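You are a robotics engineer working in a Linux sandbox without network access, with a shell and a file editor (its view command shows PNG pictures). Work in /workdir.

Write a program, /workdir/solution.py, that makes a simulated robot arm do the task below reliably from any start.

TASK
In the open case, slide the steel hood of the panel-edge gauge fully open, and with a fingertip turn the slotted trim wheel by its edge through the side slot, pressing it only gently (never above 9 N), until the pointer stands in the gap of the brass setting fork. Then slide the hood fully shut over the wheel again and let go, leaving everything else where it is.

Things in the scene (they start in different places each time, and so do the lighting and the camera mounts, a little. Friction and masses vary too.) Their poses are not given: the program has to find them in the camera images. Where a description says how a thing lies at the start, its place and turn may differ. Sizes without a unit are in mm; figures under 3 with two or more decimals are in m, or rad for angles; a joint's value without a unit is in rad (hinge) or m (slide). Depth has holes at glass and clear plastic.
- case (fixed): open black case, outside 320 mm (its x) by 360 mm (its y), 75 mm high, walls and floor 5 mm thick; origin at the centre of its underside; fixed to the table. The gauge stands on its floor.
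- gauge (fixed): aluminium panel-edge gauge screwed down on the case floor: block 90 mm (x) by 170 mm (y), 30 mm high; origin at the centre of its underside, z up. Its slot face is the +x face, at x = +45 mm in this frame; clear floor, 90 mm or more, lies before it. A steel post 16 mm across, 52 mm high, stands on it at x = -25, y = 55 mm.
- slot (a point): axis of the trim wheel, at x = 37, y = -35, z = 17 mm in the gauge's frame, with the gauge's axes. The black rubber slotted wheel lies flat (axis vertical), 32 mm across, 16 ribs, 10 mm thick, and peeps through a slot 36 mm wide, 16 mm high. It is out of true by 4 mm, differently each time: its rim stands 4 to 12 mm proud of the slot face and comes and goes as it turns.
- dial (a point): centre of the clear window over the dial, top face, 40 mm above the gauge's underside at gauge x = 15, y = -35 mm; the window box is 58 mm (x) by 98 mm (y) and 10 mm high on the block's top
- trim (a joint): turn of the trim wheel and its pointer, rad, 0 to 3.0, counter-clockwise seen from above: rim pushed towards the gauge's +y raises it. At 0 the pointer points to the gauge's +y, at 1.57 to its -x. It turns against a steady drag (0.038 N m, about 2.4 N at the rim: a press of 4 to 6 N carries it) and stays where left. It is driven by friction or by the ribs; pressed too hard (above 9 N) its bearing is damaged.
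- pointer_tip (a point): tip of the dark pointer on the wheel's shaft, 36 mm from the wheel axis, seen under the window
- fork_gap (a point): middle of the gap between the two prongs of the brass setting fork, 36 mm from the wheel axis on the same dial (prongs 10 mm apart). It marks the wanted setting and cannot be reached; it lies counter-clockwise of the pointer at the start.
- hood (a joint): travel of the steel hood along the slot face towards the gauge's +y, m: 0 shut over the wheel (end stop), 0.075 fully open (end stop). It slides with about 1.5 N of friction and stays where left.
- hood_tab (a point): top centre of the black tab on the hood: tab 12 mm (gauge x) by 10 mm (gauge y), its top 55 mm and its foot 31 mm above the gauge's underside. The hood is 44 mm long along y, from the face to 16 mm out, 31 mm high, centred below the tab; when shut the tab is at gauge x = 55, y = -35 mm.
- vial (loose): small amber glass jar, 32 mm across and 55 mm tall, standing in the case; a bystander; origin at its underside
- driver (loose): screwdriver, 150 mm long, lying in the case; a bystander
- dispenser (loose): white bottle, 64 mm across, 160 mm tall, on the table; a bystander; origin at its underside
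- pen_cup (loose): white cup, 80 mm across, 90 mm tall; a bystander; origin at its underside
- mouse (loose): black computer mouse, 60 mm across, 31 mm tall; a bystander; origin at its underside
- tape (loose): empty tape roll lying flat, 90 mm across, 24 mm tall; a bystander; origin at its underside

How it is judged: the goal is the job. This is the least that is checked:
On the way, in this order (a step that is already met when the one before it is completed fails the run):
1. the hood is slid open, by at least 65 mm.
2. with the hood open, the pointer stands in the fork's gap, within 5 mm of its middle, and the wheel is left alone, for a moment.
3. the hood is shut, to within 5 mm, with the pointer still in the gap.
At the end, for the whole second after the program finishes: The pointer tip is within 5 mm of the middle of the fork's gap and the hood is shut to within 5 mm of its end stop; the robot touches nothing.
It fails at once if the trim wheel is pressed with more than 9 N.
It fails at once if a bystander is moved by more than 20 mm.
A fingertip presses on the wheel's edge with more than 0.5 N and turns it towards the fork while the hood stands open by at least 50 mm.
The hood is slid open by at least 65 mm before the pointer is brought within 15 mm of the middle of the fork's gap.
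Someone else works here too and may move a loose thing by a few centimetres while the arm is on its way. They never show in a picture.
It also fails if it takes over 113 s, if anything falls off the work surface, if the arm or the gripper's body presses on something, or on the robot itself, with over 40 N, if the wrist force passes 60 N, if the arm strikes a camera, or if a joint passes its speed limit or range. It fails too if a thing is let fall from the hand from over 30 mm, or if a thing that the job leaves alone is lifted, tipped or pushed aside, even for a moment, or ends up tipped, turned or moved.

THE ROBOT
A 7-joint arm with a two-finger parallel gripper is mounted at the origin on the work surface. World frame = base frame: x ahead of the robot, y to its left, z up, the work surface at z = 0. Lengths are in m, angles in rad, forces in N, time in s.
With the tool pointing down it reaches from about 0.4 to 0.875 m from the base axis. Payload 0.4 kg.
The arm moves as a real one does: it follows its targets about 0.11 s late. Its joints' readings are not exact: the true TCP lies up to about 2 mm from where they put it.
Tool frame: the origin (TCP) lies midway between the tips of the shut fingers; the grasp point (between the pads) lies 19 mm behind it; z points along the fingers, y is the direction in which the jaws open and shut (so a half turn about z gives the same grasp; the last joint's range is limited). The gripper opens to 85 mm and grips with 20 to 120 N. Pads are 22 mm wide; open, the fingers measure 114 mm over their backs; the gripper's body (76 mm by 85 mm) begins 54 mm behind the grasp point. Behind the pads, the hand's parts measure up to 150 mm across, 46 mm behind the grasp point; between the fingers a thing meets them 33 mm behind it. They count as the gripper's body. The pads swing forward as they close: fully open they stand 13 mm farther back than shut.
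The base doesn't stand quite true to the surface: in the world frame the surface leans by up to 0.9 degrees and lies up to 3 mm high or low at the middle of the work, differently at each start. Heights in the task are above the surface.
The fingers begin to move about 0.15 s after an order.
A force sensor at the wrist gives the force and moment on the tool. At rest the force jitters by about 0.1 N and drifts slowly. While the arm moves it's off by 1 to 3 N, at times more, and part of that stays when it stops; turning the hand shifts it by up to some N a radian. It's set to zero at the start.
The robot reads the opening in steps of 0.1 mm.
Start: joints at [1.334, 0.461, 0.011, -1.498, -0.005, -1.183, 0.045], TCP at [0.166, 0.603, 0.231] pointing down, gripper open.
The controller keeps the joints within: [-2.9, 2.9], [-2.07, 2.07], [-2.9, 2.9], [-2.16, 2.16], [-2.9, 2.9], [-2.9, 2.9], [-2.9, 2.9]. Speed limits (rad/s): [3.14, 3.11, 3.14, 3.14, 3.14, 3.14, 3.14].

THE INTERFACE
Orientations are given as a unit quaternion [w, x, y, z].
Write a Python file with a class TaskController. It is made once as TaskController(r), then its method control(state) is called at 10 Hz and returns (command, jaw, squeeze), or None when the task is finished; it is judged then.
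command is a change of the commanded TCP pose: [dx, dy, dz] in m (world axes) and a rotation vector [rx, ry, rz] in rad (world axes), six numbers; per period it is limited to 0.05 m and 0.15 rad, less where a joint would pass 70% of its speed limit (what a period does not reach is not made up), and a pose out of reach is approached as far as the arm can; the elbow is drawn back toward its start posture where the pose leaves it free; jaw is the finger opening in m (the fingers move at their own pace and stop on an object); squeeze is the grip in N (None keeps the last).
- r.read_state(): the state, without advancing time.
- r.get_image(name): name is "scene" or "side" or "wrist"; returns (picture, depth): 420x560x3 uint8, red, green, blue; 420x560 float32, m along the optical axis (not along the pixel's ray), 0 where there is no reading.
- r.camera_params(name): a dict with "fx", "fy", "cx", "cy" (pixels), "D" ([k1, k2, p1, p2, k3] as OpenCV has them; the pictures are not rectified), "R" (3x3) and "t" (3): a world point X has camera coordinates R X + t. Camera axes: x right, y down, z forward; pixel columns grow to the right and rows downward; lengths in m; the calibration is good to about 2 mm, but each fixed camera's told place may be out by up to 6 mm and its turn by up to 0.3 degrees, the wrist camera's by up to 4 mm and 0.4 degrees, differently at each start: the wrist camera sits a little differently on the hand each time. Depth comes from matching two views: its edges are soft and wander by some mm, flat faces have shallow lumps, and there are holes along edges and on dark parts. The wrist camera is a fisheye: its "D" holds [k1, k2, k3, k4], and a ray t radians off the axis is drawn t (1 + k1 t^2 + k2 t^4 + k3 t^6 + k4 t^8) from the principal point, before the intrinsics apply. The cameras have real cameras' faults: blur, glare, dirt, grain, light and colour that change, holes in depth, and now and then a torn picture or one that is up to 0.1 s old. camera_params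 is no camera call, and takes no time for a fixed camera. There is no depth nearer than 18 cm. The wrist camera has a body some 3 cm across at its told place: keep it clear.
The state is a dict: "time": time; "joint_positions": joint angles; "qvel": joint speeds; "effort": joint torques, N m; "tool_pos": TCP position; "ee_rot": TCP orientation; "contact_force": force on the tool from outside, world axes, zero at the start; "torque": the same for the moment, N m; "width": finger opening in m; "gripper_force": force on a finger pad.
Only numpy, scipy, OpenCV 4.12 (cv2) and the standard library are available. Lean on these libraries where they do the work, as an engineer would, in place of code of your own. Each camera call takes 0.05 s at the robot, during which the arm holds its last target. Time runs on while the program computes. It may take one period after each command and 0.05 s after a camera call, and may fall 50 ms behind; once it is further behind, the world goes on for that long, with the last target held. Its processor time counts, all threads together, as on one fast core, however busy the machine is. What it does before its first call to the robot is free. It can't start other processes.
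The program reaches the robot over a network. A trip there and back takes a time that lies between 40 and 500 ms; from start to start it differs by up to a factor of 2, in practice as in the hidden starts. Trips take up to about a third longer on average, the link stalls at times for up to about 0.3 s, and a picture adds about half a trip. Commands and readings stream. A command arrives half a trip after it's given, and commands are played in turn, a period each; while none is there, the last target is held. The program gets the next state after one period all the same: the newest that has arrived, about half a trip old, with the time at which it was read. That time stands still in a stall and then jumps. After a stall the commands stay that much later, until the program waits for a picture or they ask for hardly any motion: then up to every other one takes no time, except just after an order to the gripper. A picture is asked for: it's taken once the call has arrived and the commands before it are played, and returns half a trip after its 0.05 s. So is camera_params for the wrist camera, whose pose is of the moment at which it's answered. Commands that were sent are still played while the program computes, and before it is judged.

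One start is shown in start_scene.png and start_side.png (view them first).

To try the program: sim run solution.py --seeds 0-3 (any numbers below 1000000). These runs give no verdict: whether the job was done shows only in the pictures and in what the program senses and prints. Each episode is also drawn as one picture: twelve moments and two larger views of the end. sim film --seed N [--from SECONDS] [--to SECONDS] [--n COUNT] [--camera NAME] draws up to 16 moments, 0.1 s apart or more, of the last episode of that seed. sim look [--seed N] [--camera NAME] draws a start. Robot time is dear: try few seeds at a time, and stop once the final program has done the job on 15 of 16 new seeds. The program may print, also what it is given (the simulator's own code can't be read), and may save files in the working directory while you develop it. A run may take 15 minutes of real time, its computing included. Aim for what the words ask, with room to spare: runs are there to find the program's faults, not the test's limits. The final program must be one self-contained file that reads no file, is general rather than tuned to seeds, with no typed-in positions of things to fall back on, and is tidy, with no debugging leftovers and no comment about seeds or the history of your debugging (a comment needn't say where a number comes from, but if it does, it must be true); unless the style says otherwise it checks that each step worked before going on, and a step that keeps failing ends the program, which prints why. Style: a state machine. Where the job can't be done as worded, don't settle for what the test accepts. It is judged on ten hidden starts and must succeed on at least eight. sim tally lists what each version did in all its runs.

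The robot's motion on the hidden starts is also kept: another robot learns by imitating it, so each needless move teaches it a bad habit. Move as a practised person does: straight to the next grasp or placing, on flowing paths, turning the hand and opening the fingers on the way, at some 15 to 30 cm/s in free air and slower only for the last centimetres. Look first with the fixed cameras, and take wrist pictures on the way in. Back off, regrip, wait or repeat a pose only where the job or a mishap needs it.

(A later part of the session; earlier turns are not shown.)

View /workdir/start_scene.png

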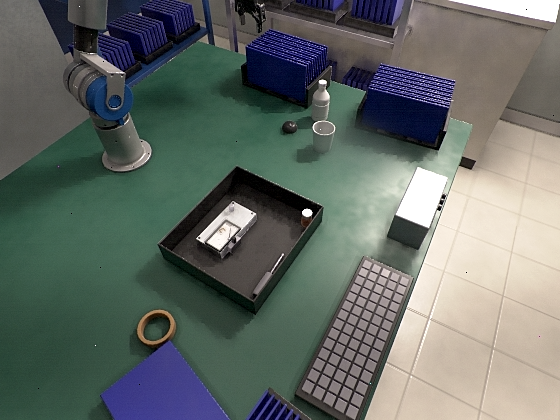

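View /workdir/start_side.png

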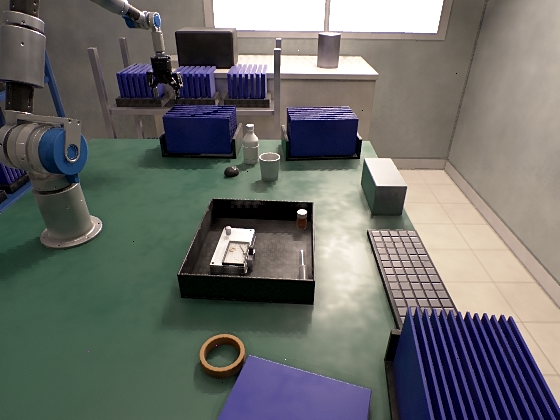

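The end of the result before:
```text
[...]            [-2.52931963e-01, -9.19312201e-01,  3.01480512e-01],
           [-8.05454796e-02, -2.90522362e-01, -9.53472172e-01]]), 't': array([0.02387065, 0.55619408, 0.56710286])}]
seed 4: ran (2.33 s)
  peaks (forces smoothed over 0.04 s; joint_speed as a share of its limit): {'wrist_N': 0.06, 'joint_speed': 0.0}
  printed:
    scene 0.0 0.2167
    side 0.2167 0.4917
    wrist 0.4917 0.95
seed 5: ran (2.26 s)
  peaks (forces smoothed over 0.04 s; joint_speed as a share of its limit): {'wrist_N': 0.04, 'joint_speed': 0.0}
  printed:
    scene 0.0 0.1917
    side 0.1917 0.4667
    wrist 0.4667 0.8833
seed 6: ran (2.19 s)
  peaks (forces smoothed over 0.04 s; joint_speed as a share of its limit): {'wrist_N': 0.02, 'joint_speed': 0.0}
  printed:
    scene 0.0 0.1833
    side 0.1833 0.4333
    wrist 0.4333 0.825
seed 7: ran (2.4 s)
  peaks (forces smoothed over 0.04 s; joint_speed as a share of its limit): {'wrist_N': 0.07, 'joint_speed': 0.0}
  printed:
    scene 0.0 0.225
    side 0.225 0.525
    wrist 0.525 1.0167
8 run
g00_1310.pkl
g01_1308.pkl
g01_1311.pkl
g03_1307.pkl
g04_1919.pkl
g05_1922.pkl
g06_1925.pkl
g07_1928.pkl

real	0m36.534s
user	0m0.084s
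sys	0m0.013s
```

```bash
cd /workdir; cat > lib0.py <<'E'
import numpy as np,cv2,pickle,glob
from scipy.spatial.transform import Rotation as Rot
np.set_printoptions(precision=4,suppress=True,linewidth=150)
def cloud(dep,c,fish=False):
    K=np.array([[c['fx'],0,c['cx']],[0,c['fy'],c['cy']],[0,0,1]])
    u,v=np.meshgrid(np.arange(560.),np.arange(420.))
    p=np.stack([u,v],-1).reshape(-1,1,2)
    n=(cv2.fisheye.undistortPoints(p,K,np.array(c['D'])) if fish else cv2.undistortPoints(p,K,np.array(c['D']))).reshape(420,560,2)
    X=np.dstack([n*dep[...,None],dep])
    return (X-c['t'])@c['R']
E
cat > v1.py <<'E'
from lib0 import *
rows=[]
for f in sorted(glob.glob('d/g*.pkl')):
    o=pickle.load(open(f,'rb'))
    st=o['st'];q=st['ee_rot'];Rt=Rot.from_quat(q,scalar_first=True).as_matrix()
    c=o['wrist'][1];C=-c['R'].T@c['t']
    print(f,Rt.T@(C-st['tool_pos']),(Rt.T@c['R'].T).ravel(),c['fx'],c['D'])
    ims=[]
    for n in ['scene','side']:
        (im,dep),c=o[n];P=cloud(dep,c);ok=dep>0
        P=P[ok];col=im[ok]
        res=0.003;i=((P[:,0]-0.2)/res).astype(int);j=((0.45-P[:,1])/res).astype(int)
        m=(i>=0)&(i<260)&(j>=0)&(j<300)&(P[:,2]<0.2)
        H=np.zeros((300,260),np.float32)-1;o_=np.argsort(P[m,2]);H[j[m][o_],i[m][o_]]=P[m,2][o_]
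        h=cv2.applyColorMap(np.clip((H+0.01)/0.1*255,0,255).astype(np.uint8),cv2.COLORMAP_JET);h[H<-.5]=0
        ims.append(h)
    rows.append(np.vstack(ims))
cv2.imwrite('m.png',np.vstack([np.hstack(rows[:4]),np.hstack(rows[4:])]))
print(Rt)
E
python3 v1.py
```

View /workdir/m.png

```text
d/g00_1310.pkl [ 0.0765 -0.0237 -0.1426] [ 0.0001 -0.9539 -0.3001  1.      0.0003 -0.0004  0.0005 -0.3001  0.9539] 223.5 [-0.0314 -0.0143  0.      0.    ]
d/g01_1308.pkl [ 0.0765 -0.0237 -0.1426] [ 0.0001 -0.9539 -0.3001  1.      0.0003 -0.0004  0.0005 -0.3001  0.9539] 223.5 [-0.0314 -0.0143  0.      0.    ]
d/g01_1311.pkl [ 0.0765 -0.0237 -0.1426] [ 0.0001 -0.9539 -0.3001  1.      0.0003 -0.0004  0.0005 -0.3001  0.9539] 223.5 [-0.0314 -0.0143  0.      0.    ]
d/g03_1307.pkl [ 0.0765 -0.0237 -0.1426] [ 0.0001 -0.9539 -0.3001  1.      0.0003 -0.0004  0.0005 -0.3001  0.9539] 223.5 [-0.0314 -0.0143  0.      0.    ]
d/g04_1919.pkl [ 0.0767 -0.0237 -0.143 ] [ 0.0001 -0.9542 -0.2993  1.      0.0003 -0.0005  0.0005 -0.2993  0.9542] 223.5 [-0.0314 -0.0143  0.      0.    ]
d/g05_1922.pkl [ 0.0765 -0.0237 -0.1426] [ 0.0001 -0.9539 -0.3     1.      0.0003 -0.0004  0.0005 -0.3     0.9539] 223.5 [-0.0314 -0.0143  0.      0.    ]
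d/g06_1925.pkl [ 0.0765 -0.0237 -0.1426] [ 0.0001 -0.9539 -0.3001  1.      0.0003 -0.0004  0.0005 -0.3001  0.9539] 223.5 [-0.0314 -0.0143  0.      0.    ]
d/g07_1928.pkl [ 0.0767 -0.0237 -0.143 ] [ 0.0001 -0.9542 -0.2993  1.      0.0003 -0.0005  0.0005 -0.2993  0.9542] 223.5 [-0.0314 -0.0143  0.      0.    ]
[[ 0.2656  0.9641 -0.0005]
 [ 0.9641 -0.2656 -0.0014]
 [-0.0015 -0.0001 -1.    ]]
```

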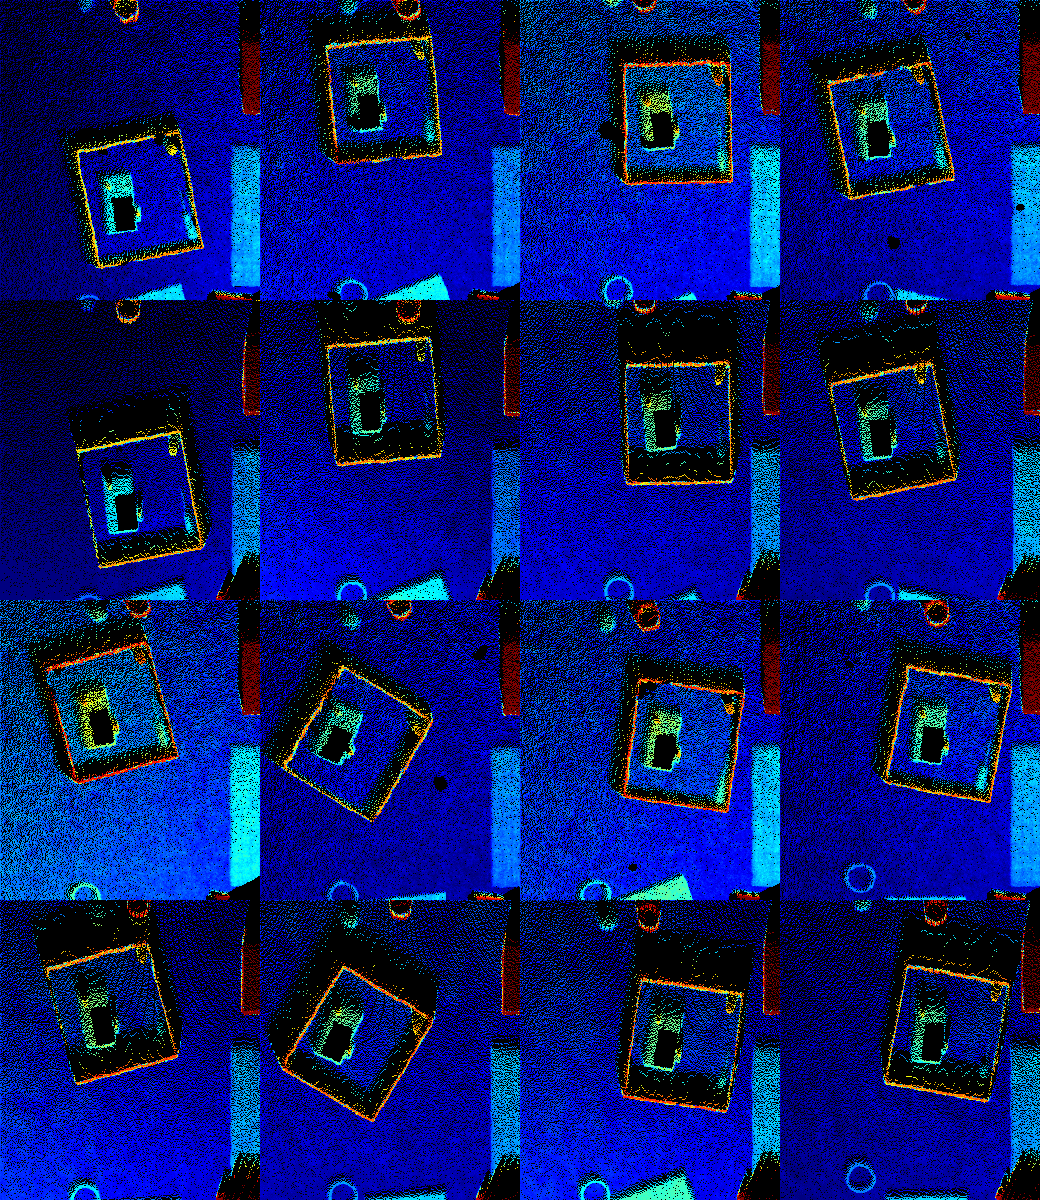

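```bash
cd /workdir; cat > coarse.py <<'E'
import numpy as np, cv2
from scipy.spatial.transform import Rotation as Rot
from scipy.optimize import least_squares
def intrinsics(c): return np.array([[c['fx'],0,c['cx']],[0,c['fy'],c['cy']],[0,0,1.]])
def rot2(a): return np.array([[np.cos(a),-np.sin(a)],[np.sin(a),np.cos(a)]])
def table_cloud(depth,cam):
    v,u=np.nonzero(depth>0)
    rays=cv2.undistortPoints(np.c_[u,v].astype(np.float32)[:,None],intrinsics(cam),np.asarray(cam['D']))[:,0]
    z=depth[v,u]
    P=(np.c_[rays*z[:,None],z]-cam['t'])@cam['R']
    P=P[(np.hypot(P[:,0],P[:,1])<1.05)&(P[:,0]>0.15)&(np.abs(P[:,2]-0.04)<0.09)]
    A=np.c_[P[:,:2],np.ones(len(P))]
    plane=np.zeros(3)
    for band in (0.025,0.012,0.006,0.004):
        m=np.abs(P[:,2]-A@plane)<band
        plane=np.linalg.lstsq(A[m][::5],P[m,2][::5],rcond=None)[0]
    P[:,2]-=A@plane
    return P,plane
def raster(xy,origin,cell,n):
    ij=np.floor((xy-origin)/cell).astype(int)
    ij=ij[((ij>=0)&(ij<n)).all(1)]
    g=np.zeros((n,n),np.float32); g[ij[:,1],ij[:,0]]=1
    return g
def best_pose(layers,centre,span,cell,yaws,reach):
    n=int(span/cell); origin=np.asarray(centre)-n*cell/2
    grids=[(raster(xy,origin,cell,n),f) for xy,f in layers]
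    k=np.arange(-int(reach/cell),int(reach/cell)+1)*cell
    G=np.dstack(np.meshgrid(k,k))
    best=(-np.inf,)
    for yaw in yaws:
        L=G@rot2(yaw)
        s=sum(cv2.filter2D(g,-1,f(L[...,0],L[...,1]).astype(np.float32),borderType=cv2.BORDER_CONSTANT) for g,f in grids)
        _,top,_,at=cv2.minMaxLoc(s)
        if top>best[0]: best=(top,origin+(np.array(at)+0.5)*cell,yaw)
    return best
def box(x,y,cx,cy,hx,hy): return np.maximum(np.abs(x-cx)-hx,np.abs(y-cy)-hy)
def locate(views):
    cl=[table_cloud(d,c) for d,c in views]
    P=np.vstack([c[0] for c in cl]); plane=np.mean([c[1] for c in cl],0)
    rim=P[(P[:,2]>0.055)&(P[:,2]<0.085),:2]
    s,c,yaw=best_pose([(rim,lambda x,y:(np.abs(box(x,y,0,0,.1575,.1775))<0.008)-0.2*(box(x,y,0,0,.1575,.1775)<-0.02))],(0.6,0),1.2,0.008,np.radians(np.arange(-90,90,3)),0.25)
    L=(P[:,:2]-c)@rot2(yaw)
    Q=P[box(L[:,0],L[:,1],0,0,.14,.16)<0]
    top=Q[(Q[:,2]>0.025)&(Q[:,2]<0.045),:2]; low=Q[Q[:,2]<0.014,:2]
    blk=lambda x,y:box(x,y,0,0,.045,.085)<0
    win=lambda x,y:box(x,y,.015,-.035,.026,.046)<0
    layers=[(top,lambda x,y:1.*blk(x,y)-2.*win(x,y)),(low,lambda x,y:-1.*blk(x,y))]
    s2,g,gy=best_pose(layers,c,0.36,0.006,yaw+np.radians(np.arange(0,360,8)),0.1)
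    s2,g,gy=best_pose(layers,g,0.24,0.003,gy+np.radians(np.arange(-8,9,2)),0.1)
    return dict(case=(s,c,yaw),gauge=(s2,g,(gy+np.pi)%(2*np.pi)-np.pi),plane=plane,P=P,planes=[c[1] for c in cl])
E
cat > v2.py <<'E'
from lib0 import *
from coarse import *
import time
for f in sorted(glob.glob('d/g*.pkl')):
    o=pickle.load(open(f,'rb'));t=time.process_time()
    r=locate([(o[n][0][1],o[n][1]) for n in ['scene','side']])
    s,c,y=r['case'];s2,g,gy=r['gauge']
    print(f,round(s),c,np.degrees(y).round(),round(s2),g,np.degrees(gy).round(),(g-c)@rot2(y),r['planes'],round(time.process_time()-t,2))
E
python3 v2.py
```

```text
d/g00_1310.pkl 303 [ 0.62  -0.148] 12.0 826 [ 0.5585 -0.1585] 6.0 [-0.0623  0.0025] [array([ 0.0203,  0.0022, -0.0168]), array([ 0.0213, -0.0013, -0.0194])] 2.53
d/g01_1308.pkl 288 [0.572 0.148] 6.0 553 [0.5135 0.1435] 6.0 [-0.0586  0.0016] [array([-0.0105,  0.0027,  0.006 ]), array([-0.0148, -0.0012,  0.0069])] 2.17
d/g01_1311.pkl 294 [0.676 0.084] 0.0 622 [0.6145 0.0915] 6.0 [-0.0615  0.0075] [array([-0.0035,  0.0129,  0.0087]), array([-0.0041,  0.0122,  0.0044])] 2.34
d/g03_1307.pkl 309 [0.532 0.06 ] 12.0 646 [0.4825 0.0615] 6.0 [-0.0481  0.0118] [array([ 0.0048,  0.016 , -0.0021]), array([ 0.0071,  0.0129, -0.0045])] 2.47
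d/g04_1919.pkl 274 [0.532 0.116] 15.0 616 [0.4855 0.0995] 11.0 [-0.0492 -0.0039] [array([-0.0116, -0.0007,  0.0172]), array([-0.0113,  0.0011,  0.0097])] 2.18
d/g05_1922.pkl 318 [0.492 0.02 ] -30.0 634 [0.4335 0.0545] -24.0 [-0.0679  0.0006] [array([-0.0012,  0.0115, -0.0009]), array([0.    , 0.0159, 0.0013])] 1.88
d/g06_1925.pkl 295 [0.692 0.02 ] -9.0 683 [0.6275 0.0305] -9.0 [-0.0653  0.0003] [array([-0.0068,  0.0034,  0.01  ]), array([-0.0065,  0.0025,  0.0081])] 2.15
d/g07_1928.pkl 281 [0.7   0.052] -9.0 701 [0.6475 0.0505] -7.0 [-0.0516 -0.0097] [array([ 0.009 ,  0.0136, -0.0049]), array([ 0.0098,  0.0129, -0.0064])] 2.58
```

```bash
cd /workdir; (cat coarse.py; cat <<'E'
import pickle,os
def Rz(a): return Rot.from_rotvec([0,0,a])
DOWN=Rot.from_quat([1,0,0,0])
class Base:
    def __init__(s,r):
        s.r=r; s.gen=None; s.jaw=0.085; s.log=[]; s.pics=[]; s.tag=''
    def control(s,st):
        s.st=st
        if s.gen is None:
            s.p=np.array(st['tool_pos']); s.R=Rot.from_quat(st['ee_rot'],scalar_first=True); s.gen=s.run()
        try: p,R=next(s.gen)
        except StopIteration:
            name='/workdir/d/%s_%d_%d.pkl'%(s.NAME,1000*s.g[0],1000*s.g[1]);print(name)
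            pickle.dump(dict(log=s.log,pics=s.pics,g=s.g,gy=s.gy,loc=s.loc),open(name,'wb')); return None
        c=np.r_[p-s.p,(R*s.R.inv()).as_rotvec()]; s.p,s.R=np.array(p),R
        s.log.append(dict(st,cp=s.p,cR=R.as_quat(),tag=s.tag))
        return c,s.jaw,s.sq
    sq=40
    def move(s,p,R=None,v=0.2,w=0.8):
        R=s.R if R is None else R
        p0,R0=s.p.copy(),s.R; rv=(R*R0.inv()).as_rotvec()
        n=max(2,int(np.ceil(15*max(np.linalg.norm(p-p0)/v,np.linalg.norm(rv)/w))))
        for i in range(1,n+1):
            u=i/n;u=u*u*(3-2*u)
            yield p0+(p-p0)*u,Rot.from_rotvec(rv*u)*R0
    def hold(s,n):
        for i in range(n): yield s.p,s.R
    def pic(s,tag=''):
        im=s.r.get_image('wrist'); c=s.r.camera_params('wrist'); s.pics.append((im,c,s.r.read_state(),tag))
    def find(s):
        loc=locate([(s.r.get_image(n)[1],s.r.camera_params(n)) for n in ['scene','side']]); loc.pop('P'); s.loc=loc
        _,g,s.gy=loc['gauge']; s.g=np.r_[g,loc['plane']@[*g,1]+0.005]
    def W(s,x,y,z): return s.g+Rz(s.gy).apply([x/1e3,y/1e3,z/1e3])
    def T(s,yaw,tilt=0): return Rz(s.gy)*Rot.from_rotvec([0,np.radians(tilt),0])*Rz(np.radians(yaw))*DOWN
E
) > base.py
(cat base.py; cat <<'E'
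class TaskController(Base):
    NAME='e1'
    def run(s):
        s.find(); s.jaw=0
        for (x,y,z,yaw,tilt) in [(40,20,150,90,0),(55,-55,75,90,0),(75,-35,70,90,0),(85,-35,20,90,0),(85,-35,20,90,25),(85,-35,20,125,0),(85,-35,20,150,0),(85,-35,90,90,0)]:
            yield from s.move(s.W(x,y,z),s.T(yaw,tilt)); yield from s.hold(5); s.pic()
            print(s.st['tool_pos']-s.p,s.st['contact_force'],s.st['joint_positions'].round(2),s.st['width'])
E
) > e1.py; sim run e1.py --seeds 0-2
```

```text
seed 0: ran (22.84 s, 0.47 s of it while the program computed)
  peaks (forces smoothed over 0.04 s; joint_speed as a share of its limit): {'wrist_N': 1.15, 'joint_speed': 0.34}
  printed:
    [0.0003177  0.00067608 0.00052832] [-1.0774573   0.29759586  0.08058857] [ 0.23  0.6  -0.03 -1.45  0.02 -1.09 -1.48] 0.0
    [-0.00062037  0.00092608 -0.00040738] [-0.98330946  0.08012916  0.06203215] [ 0.1   0.71 -0.   -1.46  0.   -0.97 -1.58] 0.0
    [-1.01502373e-04  8.38275031e-05  2.02339223e-04] [-0.99140185 -0.00302454  0.08291808] [ 0.12  0.74  0.02 -1.41 -0.01 -0.99 -1.54] 0.0
    [-0.00052337  0.00022272 -0.00156825] [-0.9206736   0.05721802  0.09716181] [ 0.11  0.82  0.03 -1.4  -0.03 -0.93 -1.53] 0.0
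    [0.00108862 0.00039101 0.00383787] [-1.0071526  -0.01656232  0.33552826] [ 0.07  1.08  0.13 -0.92 -0.1  -1.58 -1.5 ] 0.0
    [ 1.59414532e-04 -5.11047056e-04 -9.64656199e-05] [-2.14162773 -0.617961   -0.09512886] [ 0.03  0.8   0.15 -1.42 -0.13 -0.93 -2.07] 0.0
    [0.00150609 0.00107423 0.00151303] [-2.69531857 -0.85284428  0.01442493] [ 0.01  0.8   0.19 -1.43 -0.16 -0.93 -2.48] 0.0
    [0.00062084 0.00196086 0.00118939] [-1.18769983  0.15296959 -0.22505005] [ 0.16  0.75 -0.05 -1.34  0.04 -1.05 -1.57] 0.0
    /workdir/d/e1_614_91.pkl
seed 1: ran (21.87 s, 0.38 s of it while the program computed)
  peaks (forces smoothed over 0.04 s; joint_speed as a share of its limit): {'wrist_N': 1.07, 'joint_speed': 0.31}
  printed:
    [0.00031082 0.00073329 0.00050802] [0.41502597 0.52787999 0.01128044] [ 0.41  0.46 -0.09 -1.69  0.05 -0.99 -1.38] 0.0
    [-1.99878834e-05  1.41020023e-03  7.89282585e-05] [0.47540452 0.48891292 0.28860935] [ 0.26  0.57 -0.07 -1.73  0.05 -0.84 -1.51] 0.0
    [-2.23474272e-04 -5.36584374e-05  4.01569596e-04] [0.54545017 0.38649456 0.16297237] [ 0.27  0.6  -0.05 -1.68  0.04 -0.86 -1.47] 0.0
    [-5.84254582e-04  9.28196867e-05 -1.46327739e-03] [0.58695443 0.55209197 0.01303368] [ 0.25  0.69 -0.03 -1.67  0.03 -0.78 -1.46] 0.0
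    [0.00081195 0.00049549 0.00299356] [ 0.77788278  0.56027608 -0.35604398] [ 0.17  0.91  0.08 -1.29 -0.01 -1.37 -1.44] 0.0
    [ 0.00021958 -0.00069894  0.00025351] [0.83416178 1.32934804 0.1440767 ] [ 0.16  0.67  0.1  -1.7  -0.09 -0.78 -1.98] 0.0
    [0.00097947 0.00072304 0.00053081] [0.81425311 2.12734947 0.13560828] [ 0.13  0.66  0.15 -1.71 -0.12 -0.78 -2.39] 0.0
    [0.00073499 0.00155537 0.0014906 ] [ 0.42972506  0.50405489 -0.18589896] [ 0.32  0.61 -0.11 -1.62  0.08 -0.91 -1.5 ] 0.0
    /workdir/d/e1_513_143.pkl
seed 2: ran (23.57 s, 0.41 s of it while the program computed)
  peaks (forces smoothed over 0.04 s; joint_speed as a share of its limit): {'wrist_N': 1.07, 'joint_speed': 0.3}
  printed:
    [0.00048258 0.00070153 0.00041735] [ 0.06394118  0.15027662 -0.15011124] [ 0.34  0.39 -0.16 -1.81  0.08 -0.94 -1.53] 0.0
    [-2.09746517e-04  1.19060000e-03 -9.47546965e-05] [ 0.34774096  0.11948731 -0.04544907] [ 0.16  0.52 -0.12 -1.83  0.09 -0.8  -1.67] 0.0
    [-0.0002056   0.00031284  0.00065676] [ 0.11436903 -0.12303849  0.06638888] [ 0.17  0.55 -0.09 -1.79  0.07 -0.81 -1.62] 0.0
    [-9.25996821e-04  6.24906250e-05 -1.56092657e-03] [0.02234331 0.12066656 0.10396708] [ 0.15  0.64 -0.06 -1.78  0.06 -0.73 -1.62] 0.0
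    [0.00079324 0.00036898 0.00299703] [ 0.09743581  0.19610787 -0.04338579] [ 0.09  0.85  0.02 -1.43 -0.01 -1.3  -1.56] 0.0
    [2.29848339e-04 5.80863814e-04 5.18966098e-05] [-0.09573099  0.50493434 -0.06990345] [ 0.04  0.61  0.08 -1.82 -0.07 -0.72 -2.12] 0.0
    [0.00128138 0.0012068  0.00054243] [0.01367328 0.74952471 0.0794405 ] [ 0.01  0.6   0.13 -1.82 -0.11 -0.72 -2.53] 0.0
    [-0.00016667  0.00048504 -0.00034686] [-0.10643034  0.26764783  0.12591834] [ 0.22  0.55 -0.15 -1.74  0.1  -0.87 -1.65] 0.0
    /workdir/d/e1_482_61.pkl
seed 0 drawn, picture: /workdir/pics/film_11_0.png
seed 1 drawn, picture: /workdir/pics/film_11_1.png
seed 2 drawn, picture: /workdir/pics/film_11_2.png
3 run
```

```bash
cd /workdir; cat > v3.py <<'E'
from lib0 import *
import sys
o=pickle.load(open(sys.argv[1],'rb'))
ims=[p[0][0][...,::-1] for p in o['pics']]
while len(ims)%3: ims.append(ims[0]*0)
cv2.imwrite('m.png',np.vstack([np.hstack(ims[i:i+3]) for i in range(0,len(ims),3)]))
E
python3 v3.py d/e1_513_143.pkl
```

View /workdir/m.png

View /workdir/pics/film_11_1.png

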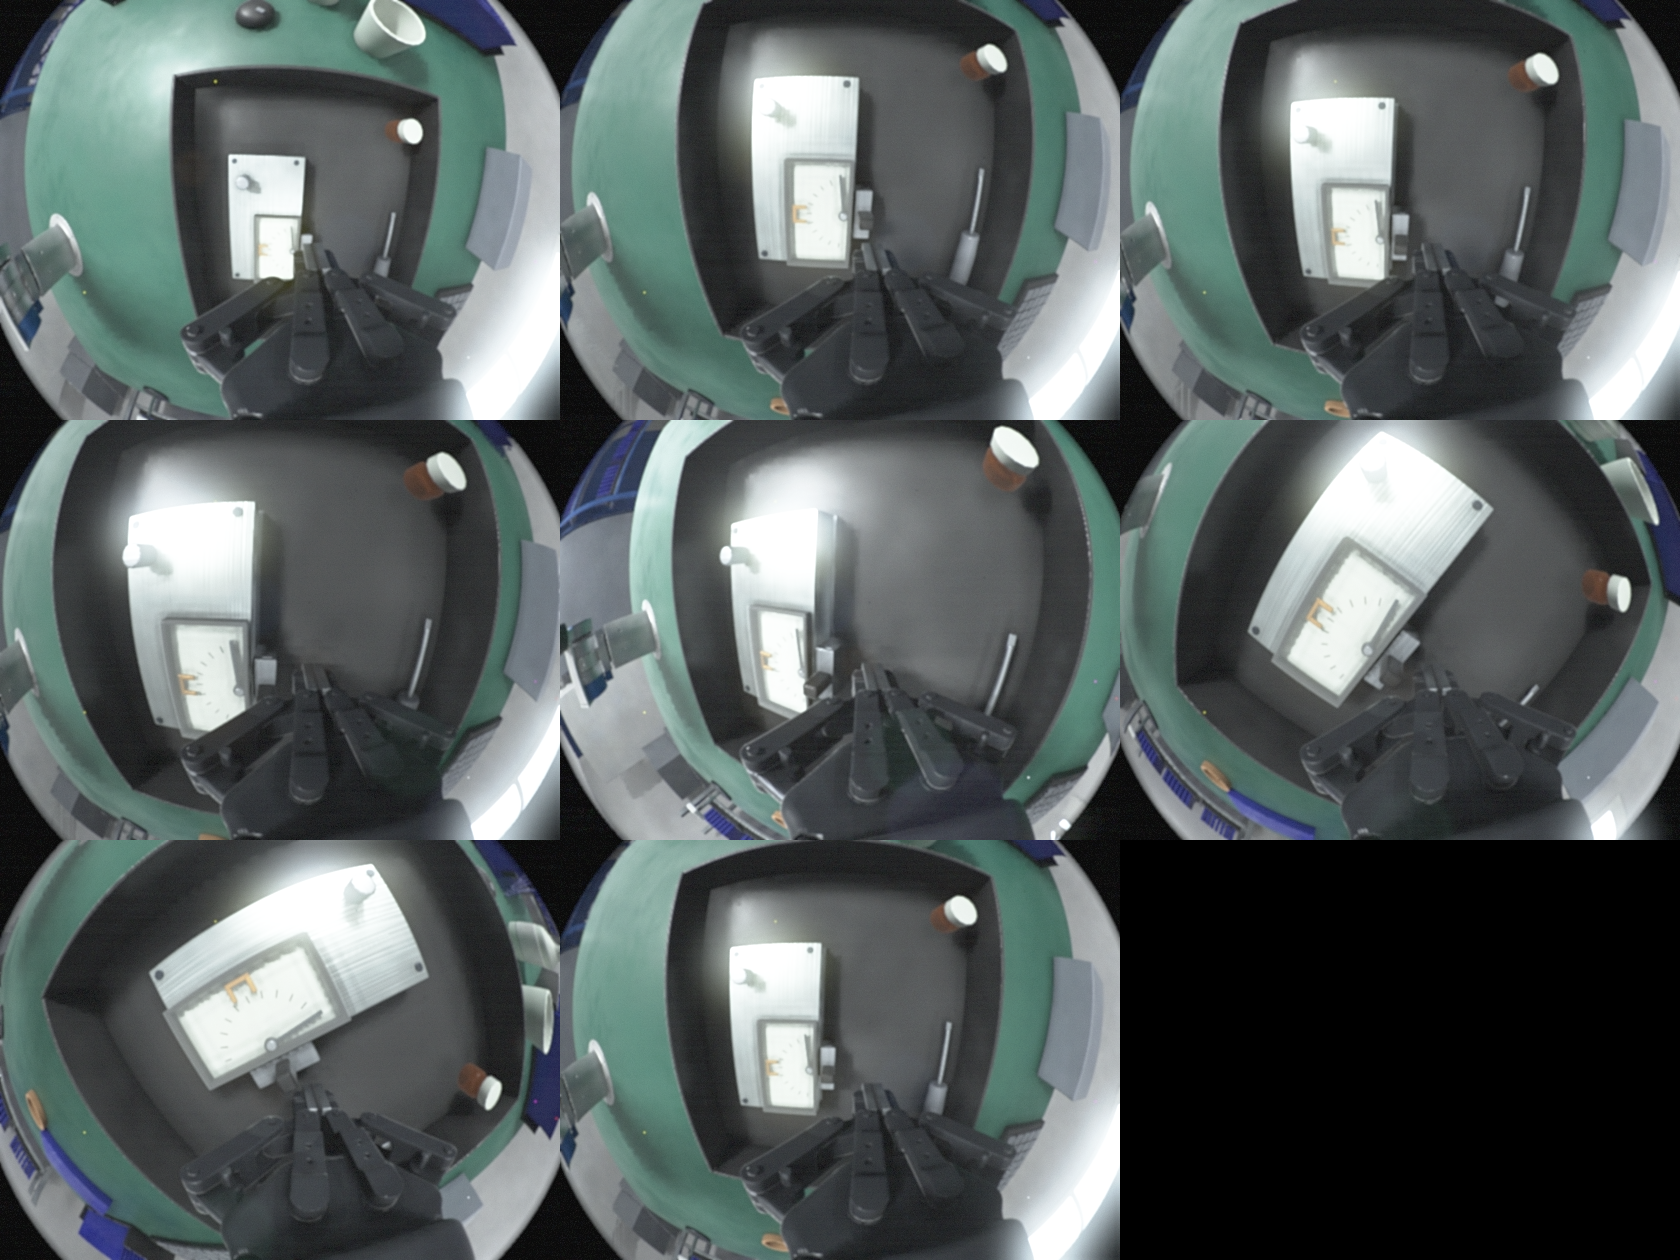

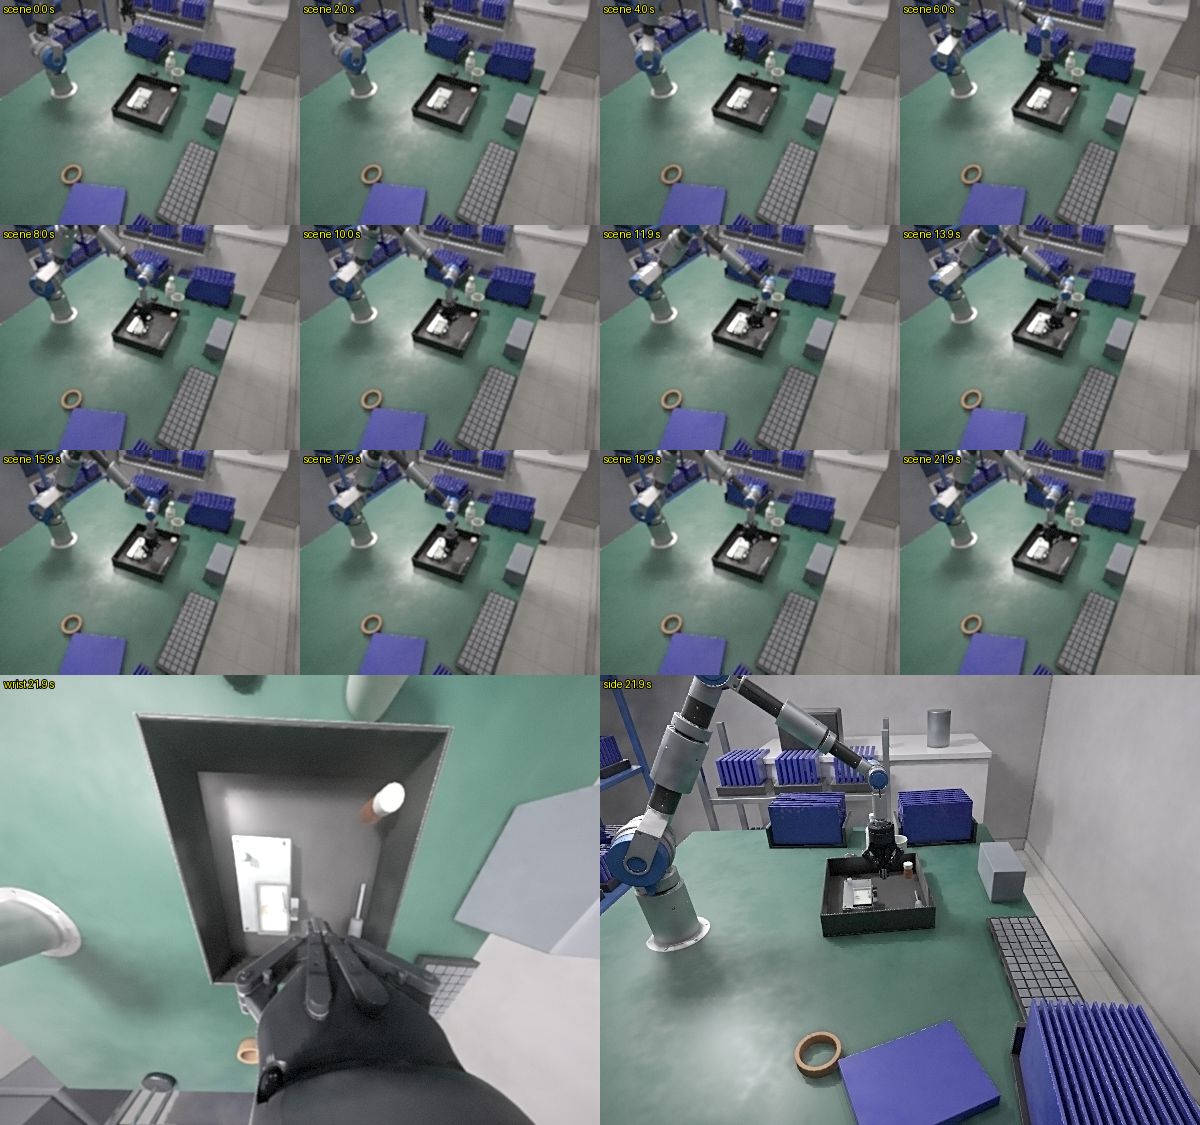

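```bash
cd /workdir; cat >> lib0.py <<'E'
def proj(P,c):
    X=P@c['R'].T+c['t']; r=np.hypot(X[...,0],X[...,1]); t=np.arctan2(r,X[...,2]); D=c['D']
    d=t*(1+D[0]*t**2+D[1]*t**4)/np.maximum(r,1e-9)
    return np.stack([c['fx']*X[...,0]*d+c['cx'],c['fy']*X[...,1]*d+c['cy']],-1)
def rect(im,c,g,gy,z,x0=-60,x1=80,y0=-100,y1=100,res=.4):
    x,y=np.meshgrid(np.arange(x0,x1,res),np.arange(y1,y0,-res))
    P=np.dstack([x,y,x*0+z])/1e3@Rot.from_rotvec([0,0,gy]).as_matrix().T+g
    uv=proj(P,c).astype(np.float32)
    return cv2.remap(im,uv[...,0],uv[...,1],cv2.INTER_CUBIC)
E
cat > v4.py <<'E'
from lib0 import *
rows=[]
for f in sorted(glob.glob('d/e1*')):
    o=pickle.load(open(f,'rb'))
    rows.append(np.hstack([rect(o['pics'][i][0][0],o['pics'][i][1],o['g'],o['gy'],30)[...,::-1] for i in (0,1,3,5,6)]))
cv2.imwrite('m.png',np.vstack(rows))
im=o['pics'][2][0][0][...,::-1]
cv2.imwrite('m2.png',cv2.resize(((im[200:400,200:420]/255.)**.6*255).astype(np.uint8),None,fx=5,fy=5,interpolation=cv2.INTER_CUBIC))
E
python3 v4.py
```

View /workdir/m.png

View /workdir/m2.png

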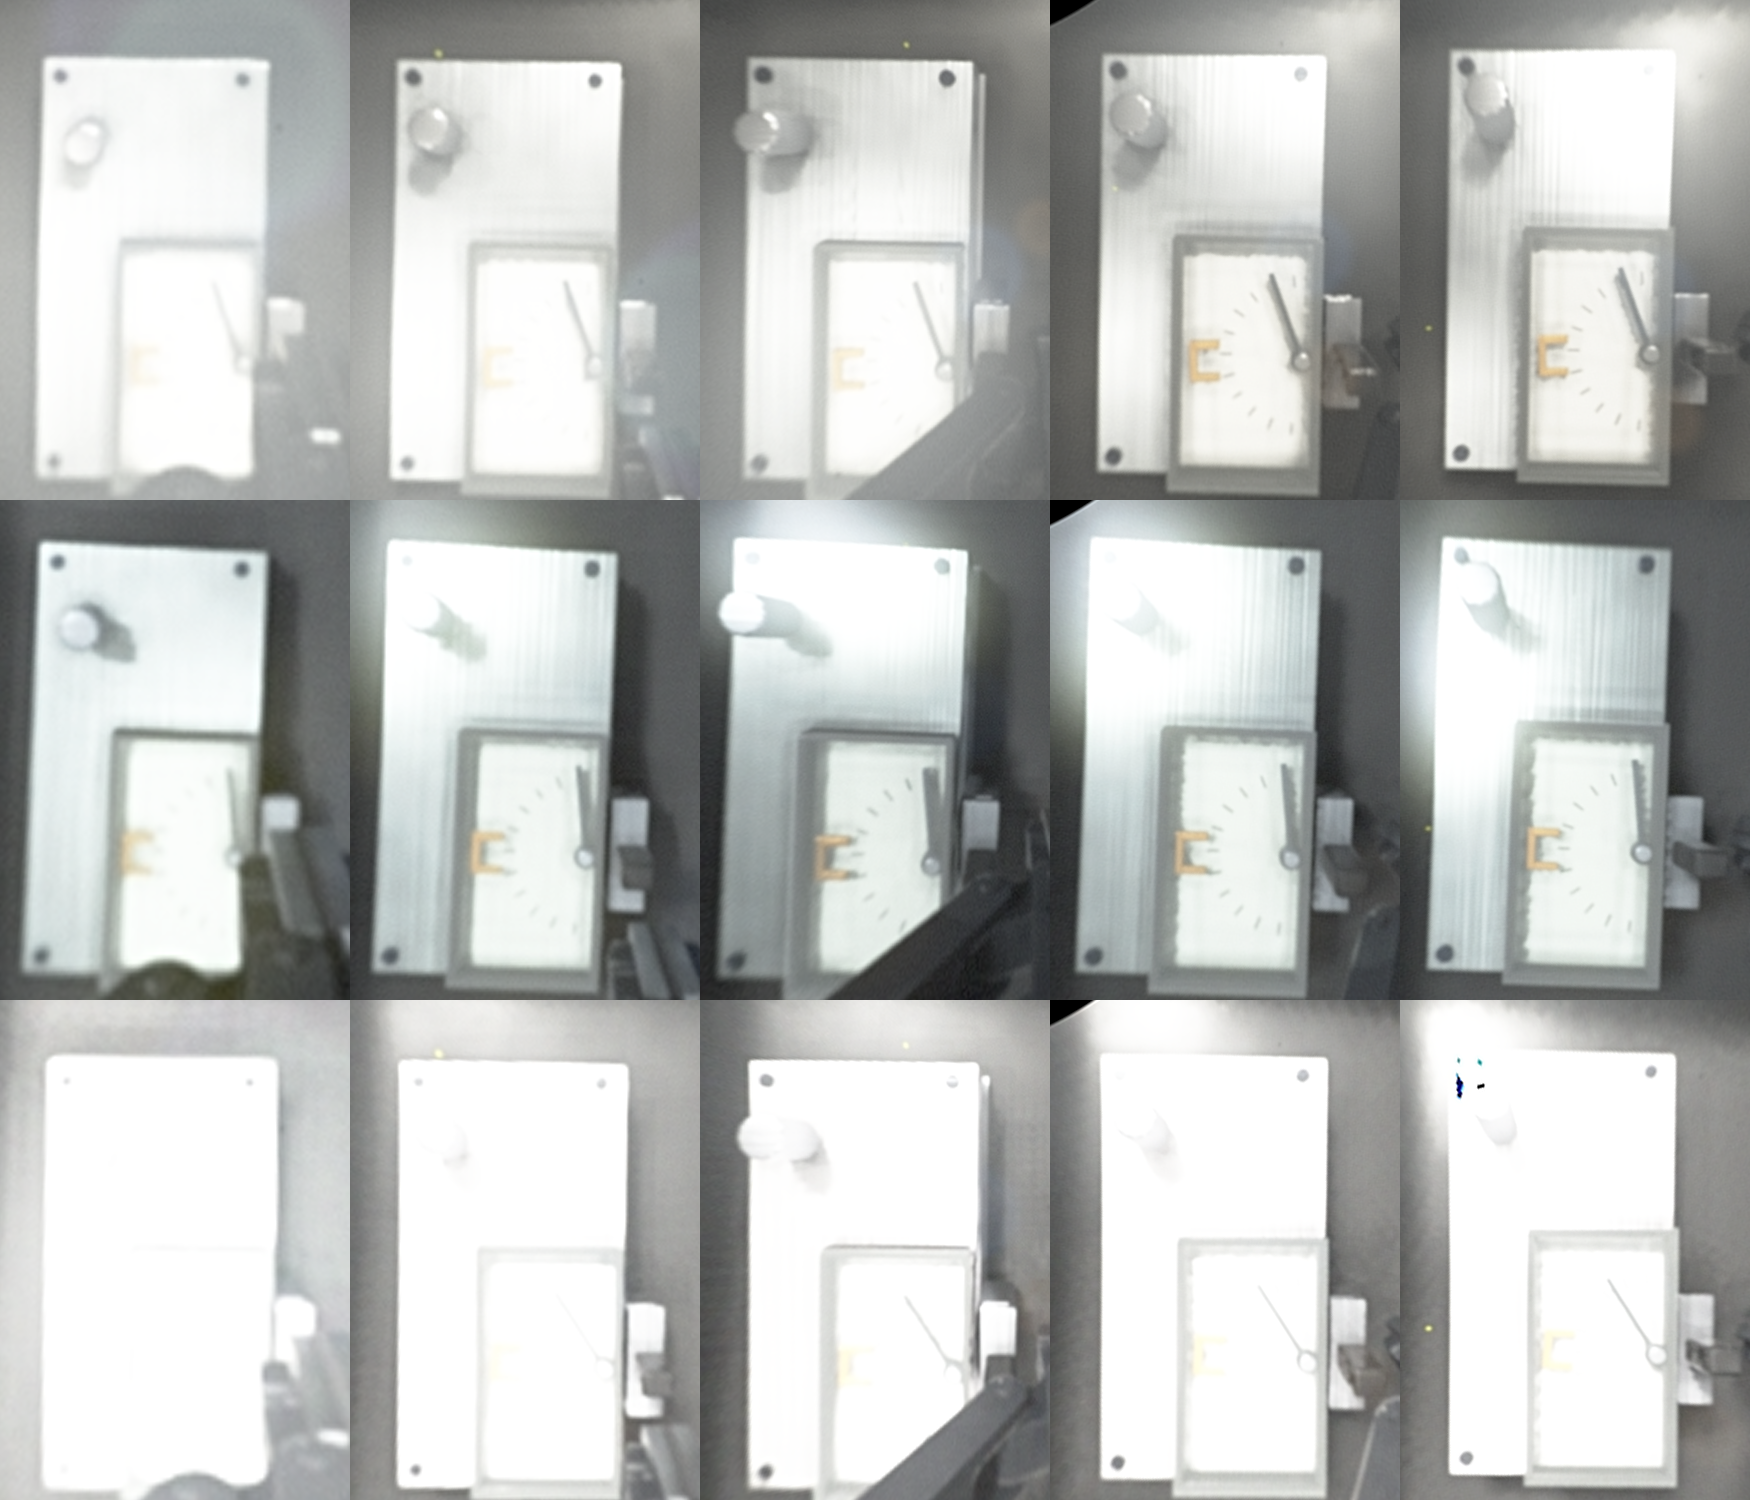

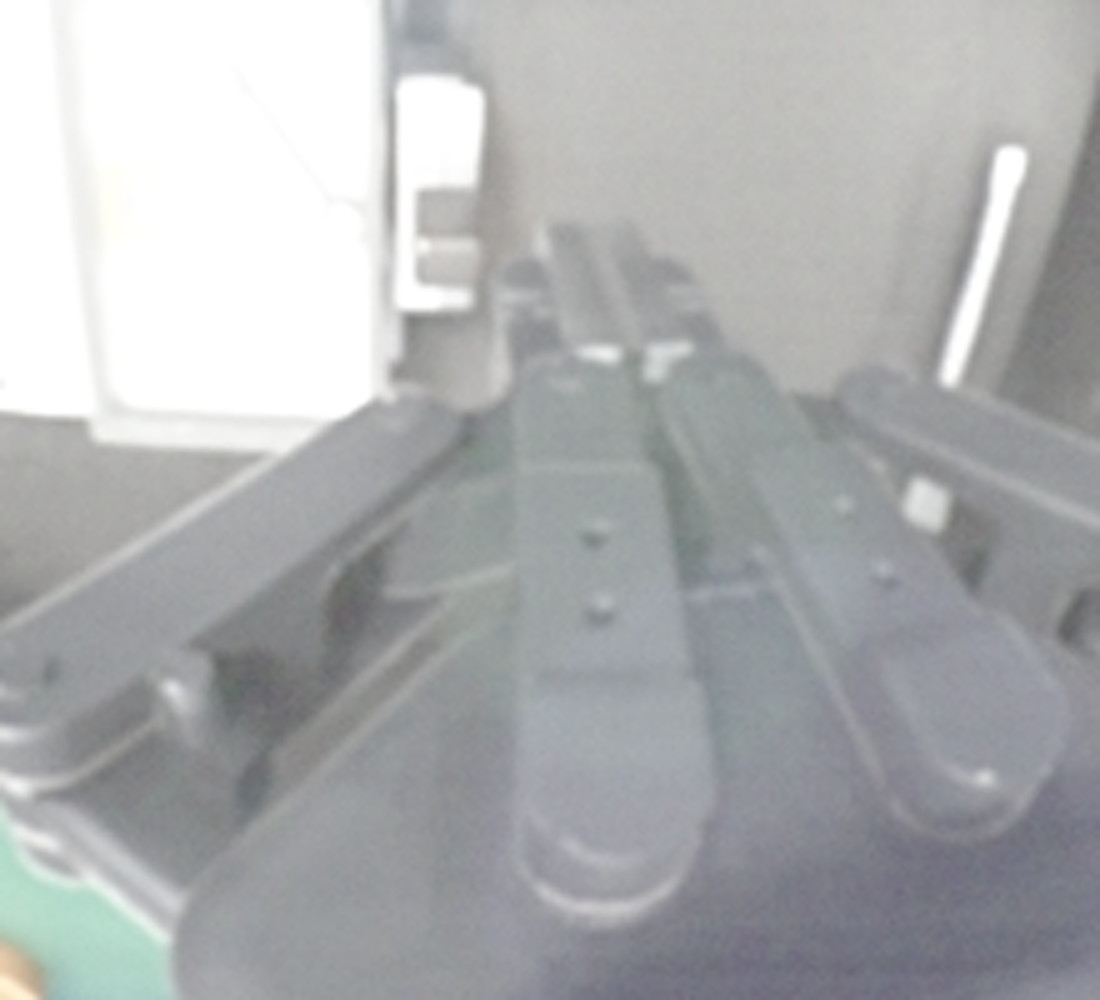

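```bash
cd /workdir; cat > fine.py <<'E'
from scipy.ndimage import map_coordinates, gaussian_filter1d
def project(P,c):
    X=P@c['R'].T+c['t']
    uv=cv2.fisheye.distortPoints((X[...,:2]/X[...,2:]).reshape(-1,1,2),intrinsics(c),np.asarray(c['D']))
    return uv.reshape(*P.shape[:-1],2)
def g2w(pose,P):
    return pose[:3]+np.asarray(P)@Rot.from_rotvec([0,0,pose[3]]).as_matrix().T
def sample(img,c,P):
    uv=project(P,c).astype(np.float32)
    return cv2.remap(img,uv[...,0],uv[...,1],cv2.INTER_LINEAR)
EDGES=[((-45,-78),(-45,78),(-1,0)),((-38,85),(38,85),(0,1)),((45,22),(45,78),(1,0)),((-40,-85),(-22,-85),(0,-1))]
def fit_edges(im,c,pose,freez=False):
    pts=[];nrm=[]
    for a,b,n in EDGES:
        k=int(np.hypot(*np.subtract(a,b))/3)
        pts+=list(np.linspace(a,b,k)); nrm+=[n]*k
    pts=np.c_[pts,np.full(len(pts),30)]/1e3; nrm=np.c_[nrm,np.zeros(len(nrm))]
    gray=im.astype(np.float32).mean(2); C=-c['R'].T@c['t']; pose=np.array(pose)
    for reach in (0.014,0.005,0.003):
        off=np.linspace(-reach,reach,61)
        prof=sample(gray,c,g2w(pose,pts[:,None]+off[:,None]*nrm[:,None]))
        g=-gaussian_filter1d(prof,0.0007/(off[1]-off[0]),axis=1,order=1)
        hit=g2w(pose,pts+off[g.argmax(1),None]*nrm)
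        def res(p):
            z=p[2] if freez else pose[2]
            X=C+(hit-C)*((z+0.03-C[2])/(hit[:,2]-C[2]))[:,None]
            L=(X[:,:2]-p[:2])@rot2(p[3])
            return ((L-pts[:,:2])*nrm[:,:2]).sum(1)
        o=least_squares(res,pose,loss='cauchy',f_scale=reach/6,x_scale=[1,1,1,10])
        if not freez: o.x[2]=pose[2]
        pose=o.x
    return pose,np.mean(np.abs(o.fun)<0.0015)
E
cat > v5.py <<'E'
from lib0 import *
exec(open('coarse.py').read()); exec(open('fine.py').read())
for f in sorted(glob.glob('d/e1*')):
    o=pickle.load(open(f,'rb')); p0=np.r_[o['g'],o['gy']]; print(p0,[pl@[*p0[:2],1]+.005 for pl in o['loc']['planes']])
    for (im,dep),c,st,_ in o['pics']:
        a,qa=fit_edges(im,c,p0); b,qb=fit_edges(im,c,p0,True)
        P=cloud(dep,c,True)[dep>0]; L=(P[:,:2]-a[:2])@rot2(a[3])
        top=P[box(L[:,0],L[:,1],.01,.05,.025,.025)<0,2]; fl=P[box(L[:,0],L[:,1],.09,.06,.03,.05)<0,2]
        print((a-p0)*1e3,round(qa,2),(b-p0)*1e3,round(qb,2),len(top),(np.median(top)-.03-p0[2]).round(4) if len(top) else '',len(fl),(np.median(fl)-p0[2]).round(4) if len(fl) else '')
E
python3 v5.py
```

```text
[0.4825 0.0615 0.0055 0.1047] [np.float64(0.006207961282802184), np.float64(0.004693795360965514)]
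[  1.2759  -7.9006   0.     -19.549 ] 0.99 [  1.2783  -7.8975   0.0747 -19.5245] 0.97 1665 -0.0019 3019 -0.0015
[  3.0866  -9.053    0.     -18.8595] 0.94 [  2.5064  -8.6205  -1.6947 -21.7223] 1.0 549 -0.0019 5359 -0.001
[  3.7151  -9.4909   0.     -19.8281] 0.91 [  2.3839  -9.2224  -2.6656 -20.744 ] 1.0 1031 -0.002 5985 -0.0013
[ 4.1113 -8.2305  0.     -9.7518] 0.89 [  3.166   -7.993   -1.4056 -13.7508] 0.96 0  0 
[ 6.6867 -8.9988  0.     -8.2851] 0.71 [  1.4887  -8.3614  -4.2208 -12.7716] 0.94 0  0 
[  5.4923  -6.271    0.     -10.4482] 0.94 [  4.5921  -5.3623  -2.0528 -13.7501] 1.0 0  0 
[  4.414   -4.2667   0.     -11.8462] 0.94 [  3.926   -3.3424  -1.3559 -13.9541] 1.0 0  263 -0.0013
[  2.0002  -9.1606   0.     -17.0583] 0.94 [  0.639   -8.8402  -2.8253 -20.3599] 1.0 2664 -0.0024 5107 -0.0022
[0.5135 0.1435 0.005  0.1047] [np.float64(0.005977235613895094), np.float64(0.004106572848148545)]
[ -2.1921  -3.9114   0.     -43.0496] 0.97 [ -1.567   -3.617    3.1485 -41.1578] 1.0 1707 0.0015 3048 0.0002
[ -1.9763  -3.7639   0.     -49.3391] 0.86 [ -1.3207  -4.1447   2.5189 -39.6251] 1.0 0  5408 0.0001
[ -2.6835  -2.4822   0.     -48.7899] 0.89 [ -1.523   -2.7901   2.7992 -38.8099] 1.0 16 0.0005 6078 0.0003
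[ -3.826   -2.2966   0.     -47.5136] 0.71 [ -0.6754  -3.2809   3.9809 -42.4284] 0.96 0  0 
[ -4.5924  -2.7377   0.     -45.2728] 0.71 [  0.6375  -3.4168   3.8713 -48.2825] 0.93 0  0 
[ -0.6609  -2.5597   0.     -51.3671] 0.79 [  0.0192  -3.4969   2.4903 -36.5661] 1.0 0  0 
[ -1.0429  -2.6837   0.     -32.7873] 0.84 [ -0.1286  -3.9366   2.096  -34.1132] 1.0 0  63 -0.0003
[ -3.901   -3.9763   0.     -50.3426] 0.89 [ -2.8403  -4.2195   2.5085 -42.3783] 1.0 2721 0.0008 5180 -0.0006
[0.6145 0.0915 0.0104 0.1047] [np.float64(0.012744106824413536), np.float64(0.008035993905826194)]
[  2.9821  -7.0027   0.     -11.1982] 0.76 [  4.8111  -6.106    8.4709 -11.0115] 0.99 1650 -0.001 3003 -0.0012
[ 5.1112 -8.9136  0.     -8.2403] 0.99 [ 5.8606 -9.2105  1.863  -9.3858] 1.0 391 -0.0014 5298 -0.0011
[ 4.9649 -7.9896  0.     -6.6373] 0.96 [ 6.2296 -8.1641  2.5015 -7.4341] 0.99 764 -0.0012 5970 -0.001
[ 5.4299 -8.7063  0.     -5.1407] 0.81 [ 7.1694 -8.9966  2.2933 -4.4916] 0.91 0  0 
[ 8.0202 -9.221   0.     -8.5863] 0.89 [ 9.3812 -9.4158  1.2944 -1.331 ] 0.88 0  0 
[ 6.0385 -6.2116  0.     -4.5836] 1.0 [ 6.0717 -6.2215  0.119  -4.2781] 1.0 0  0 
[ 5.1002 -4.5771  0.     -3.0682] 0.95 [ 5.1204 -4.6076  0.1255 -2.5504] 0.95 0  368 -0.0017
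[ 3.287  -9.2416  0.     -7.689 ] 0.83 [ 6.0462 -9.7739  5.3277 -7.9492] 0.92 2704 -0.0016 5112 -0.002
```

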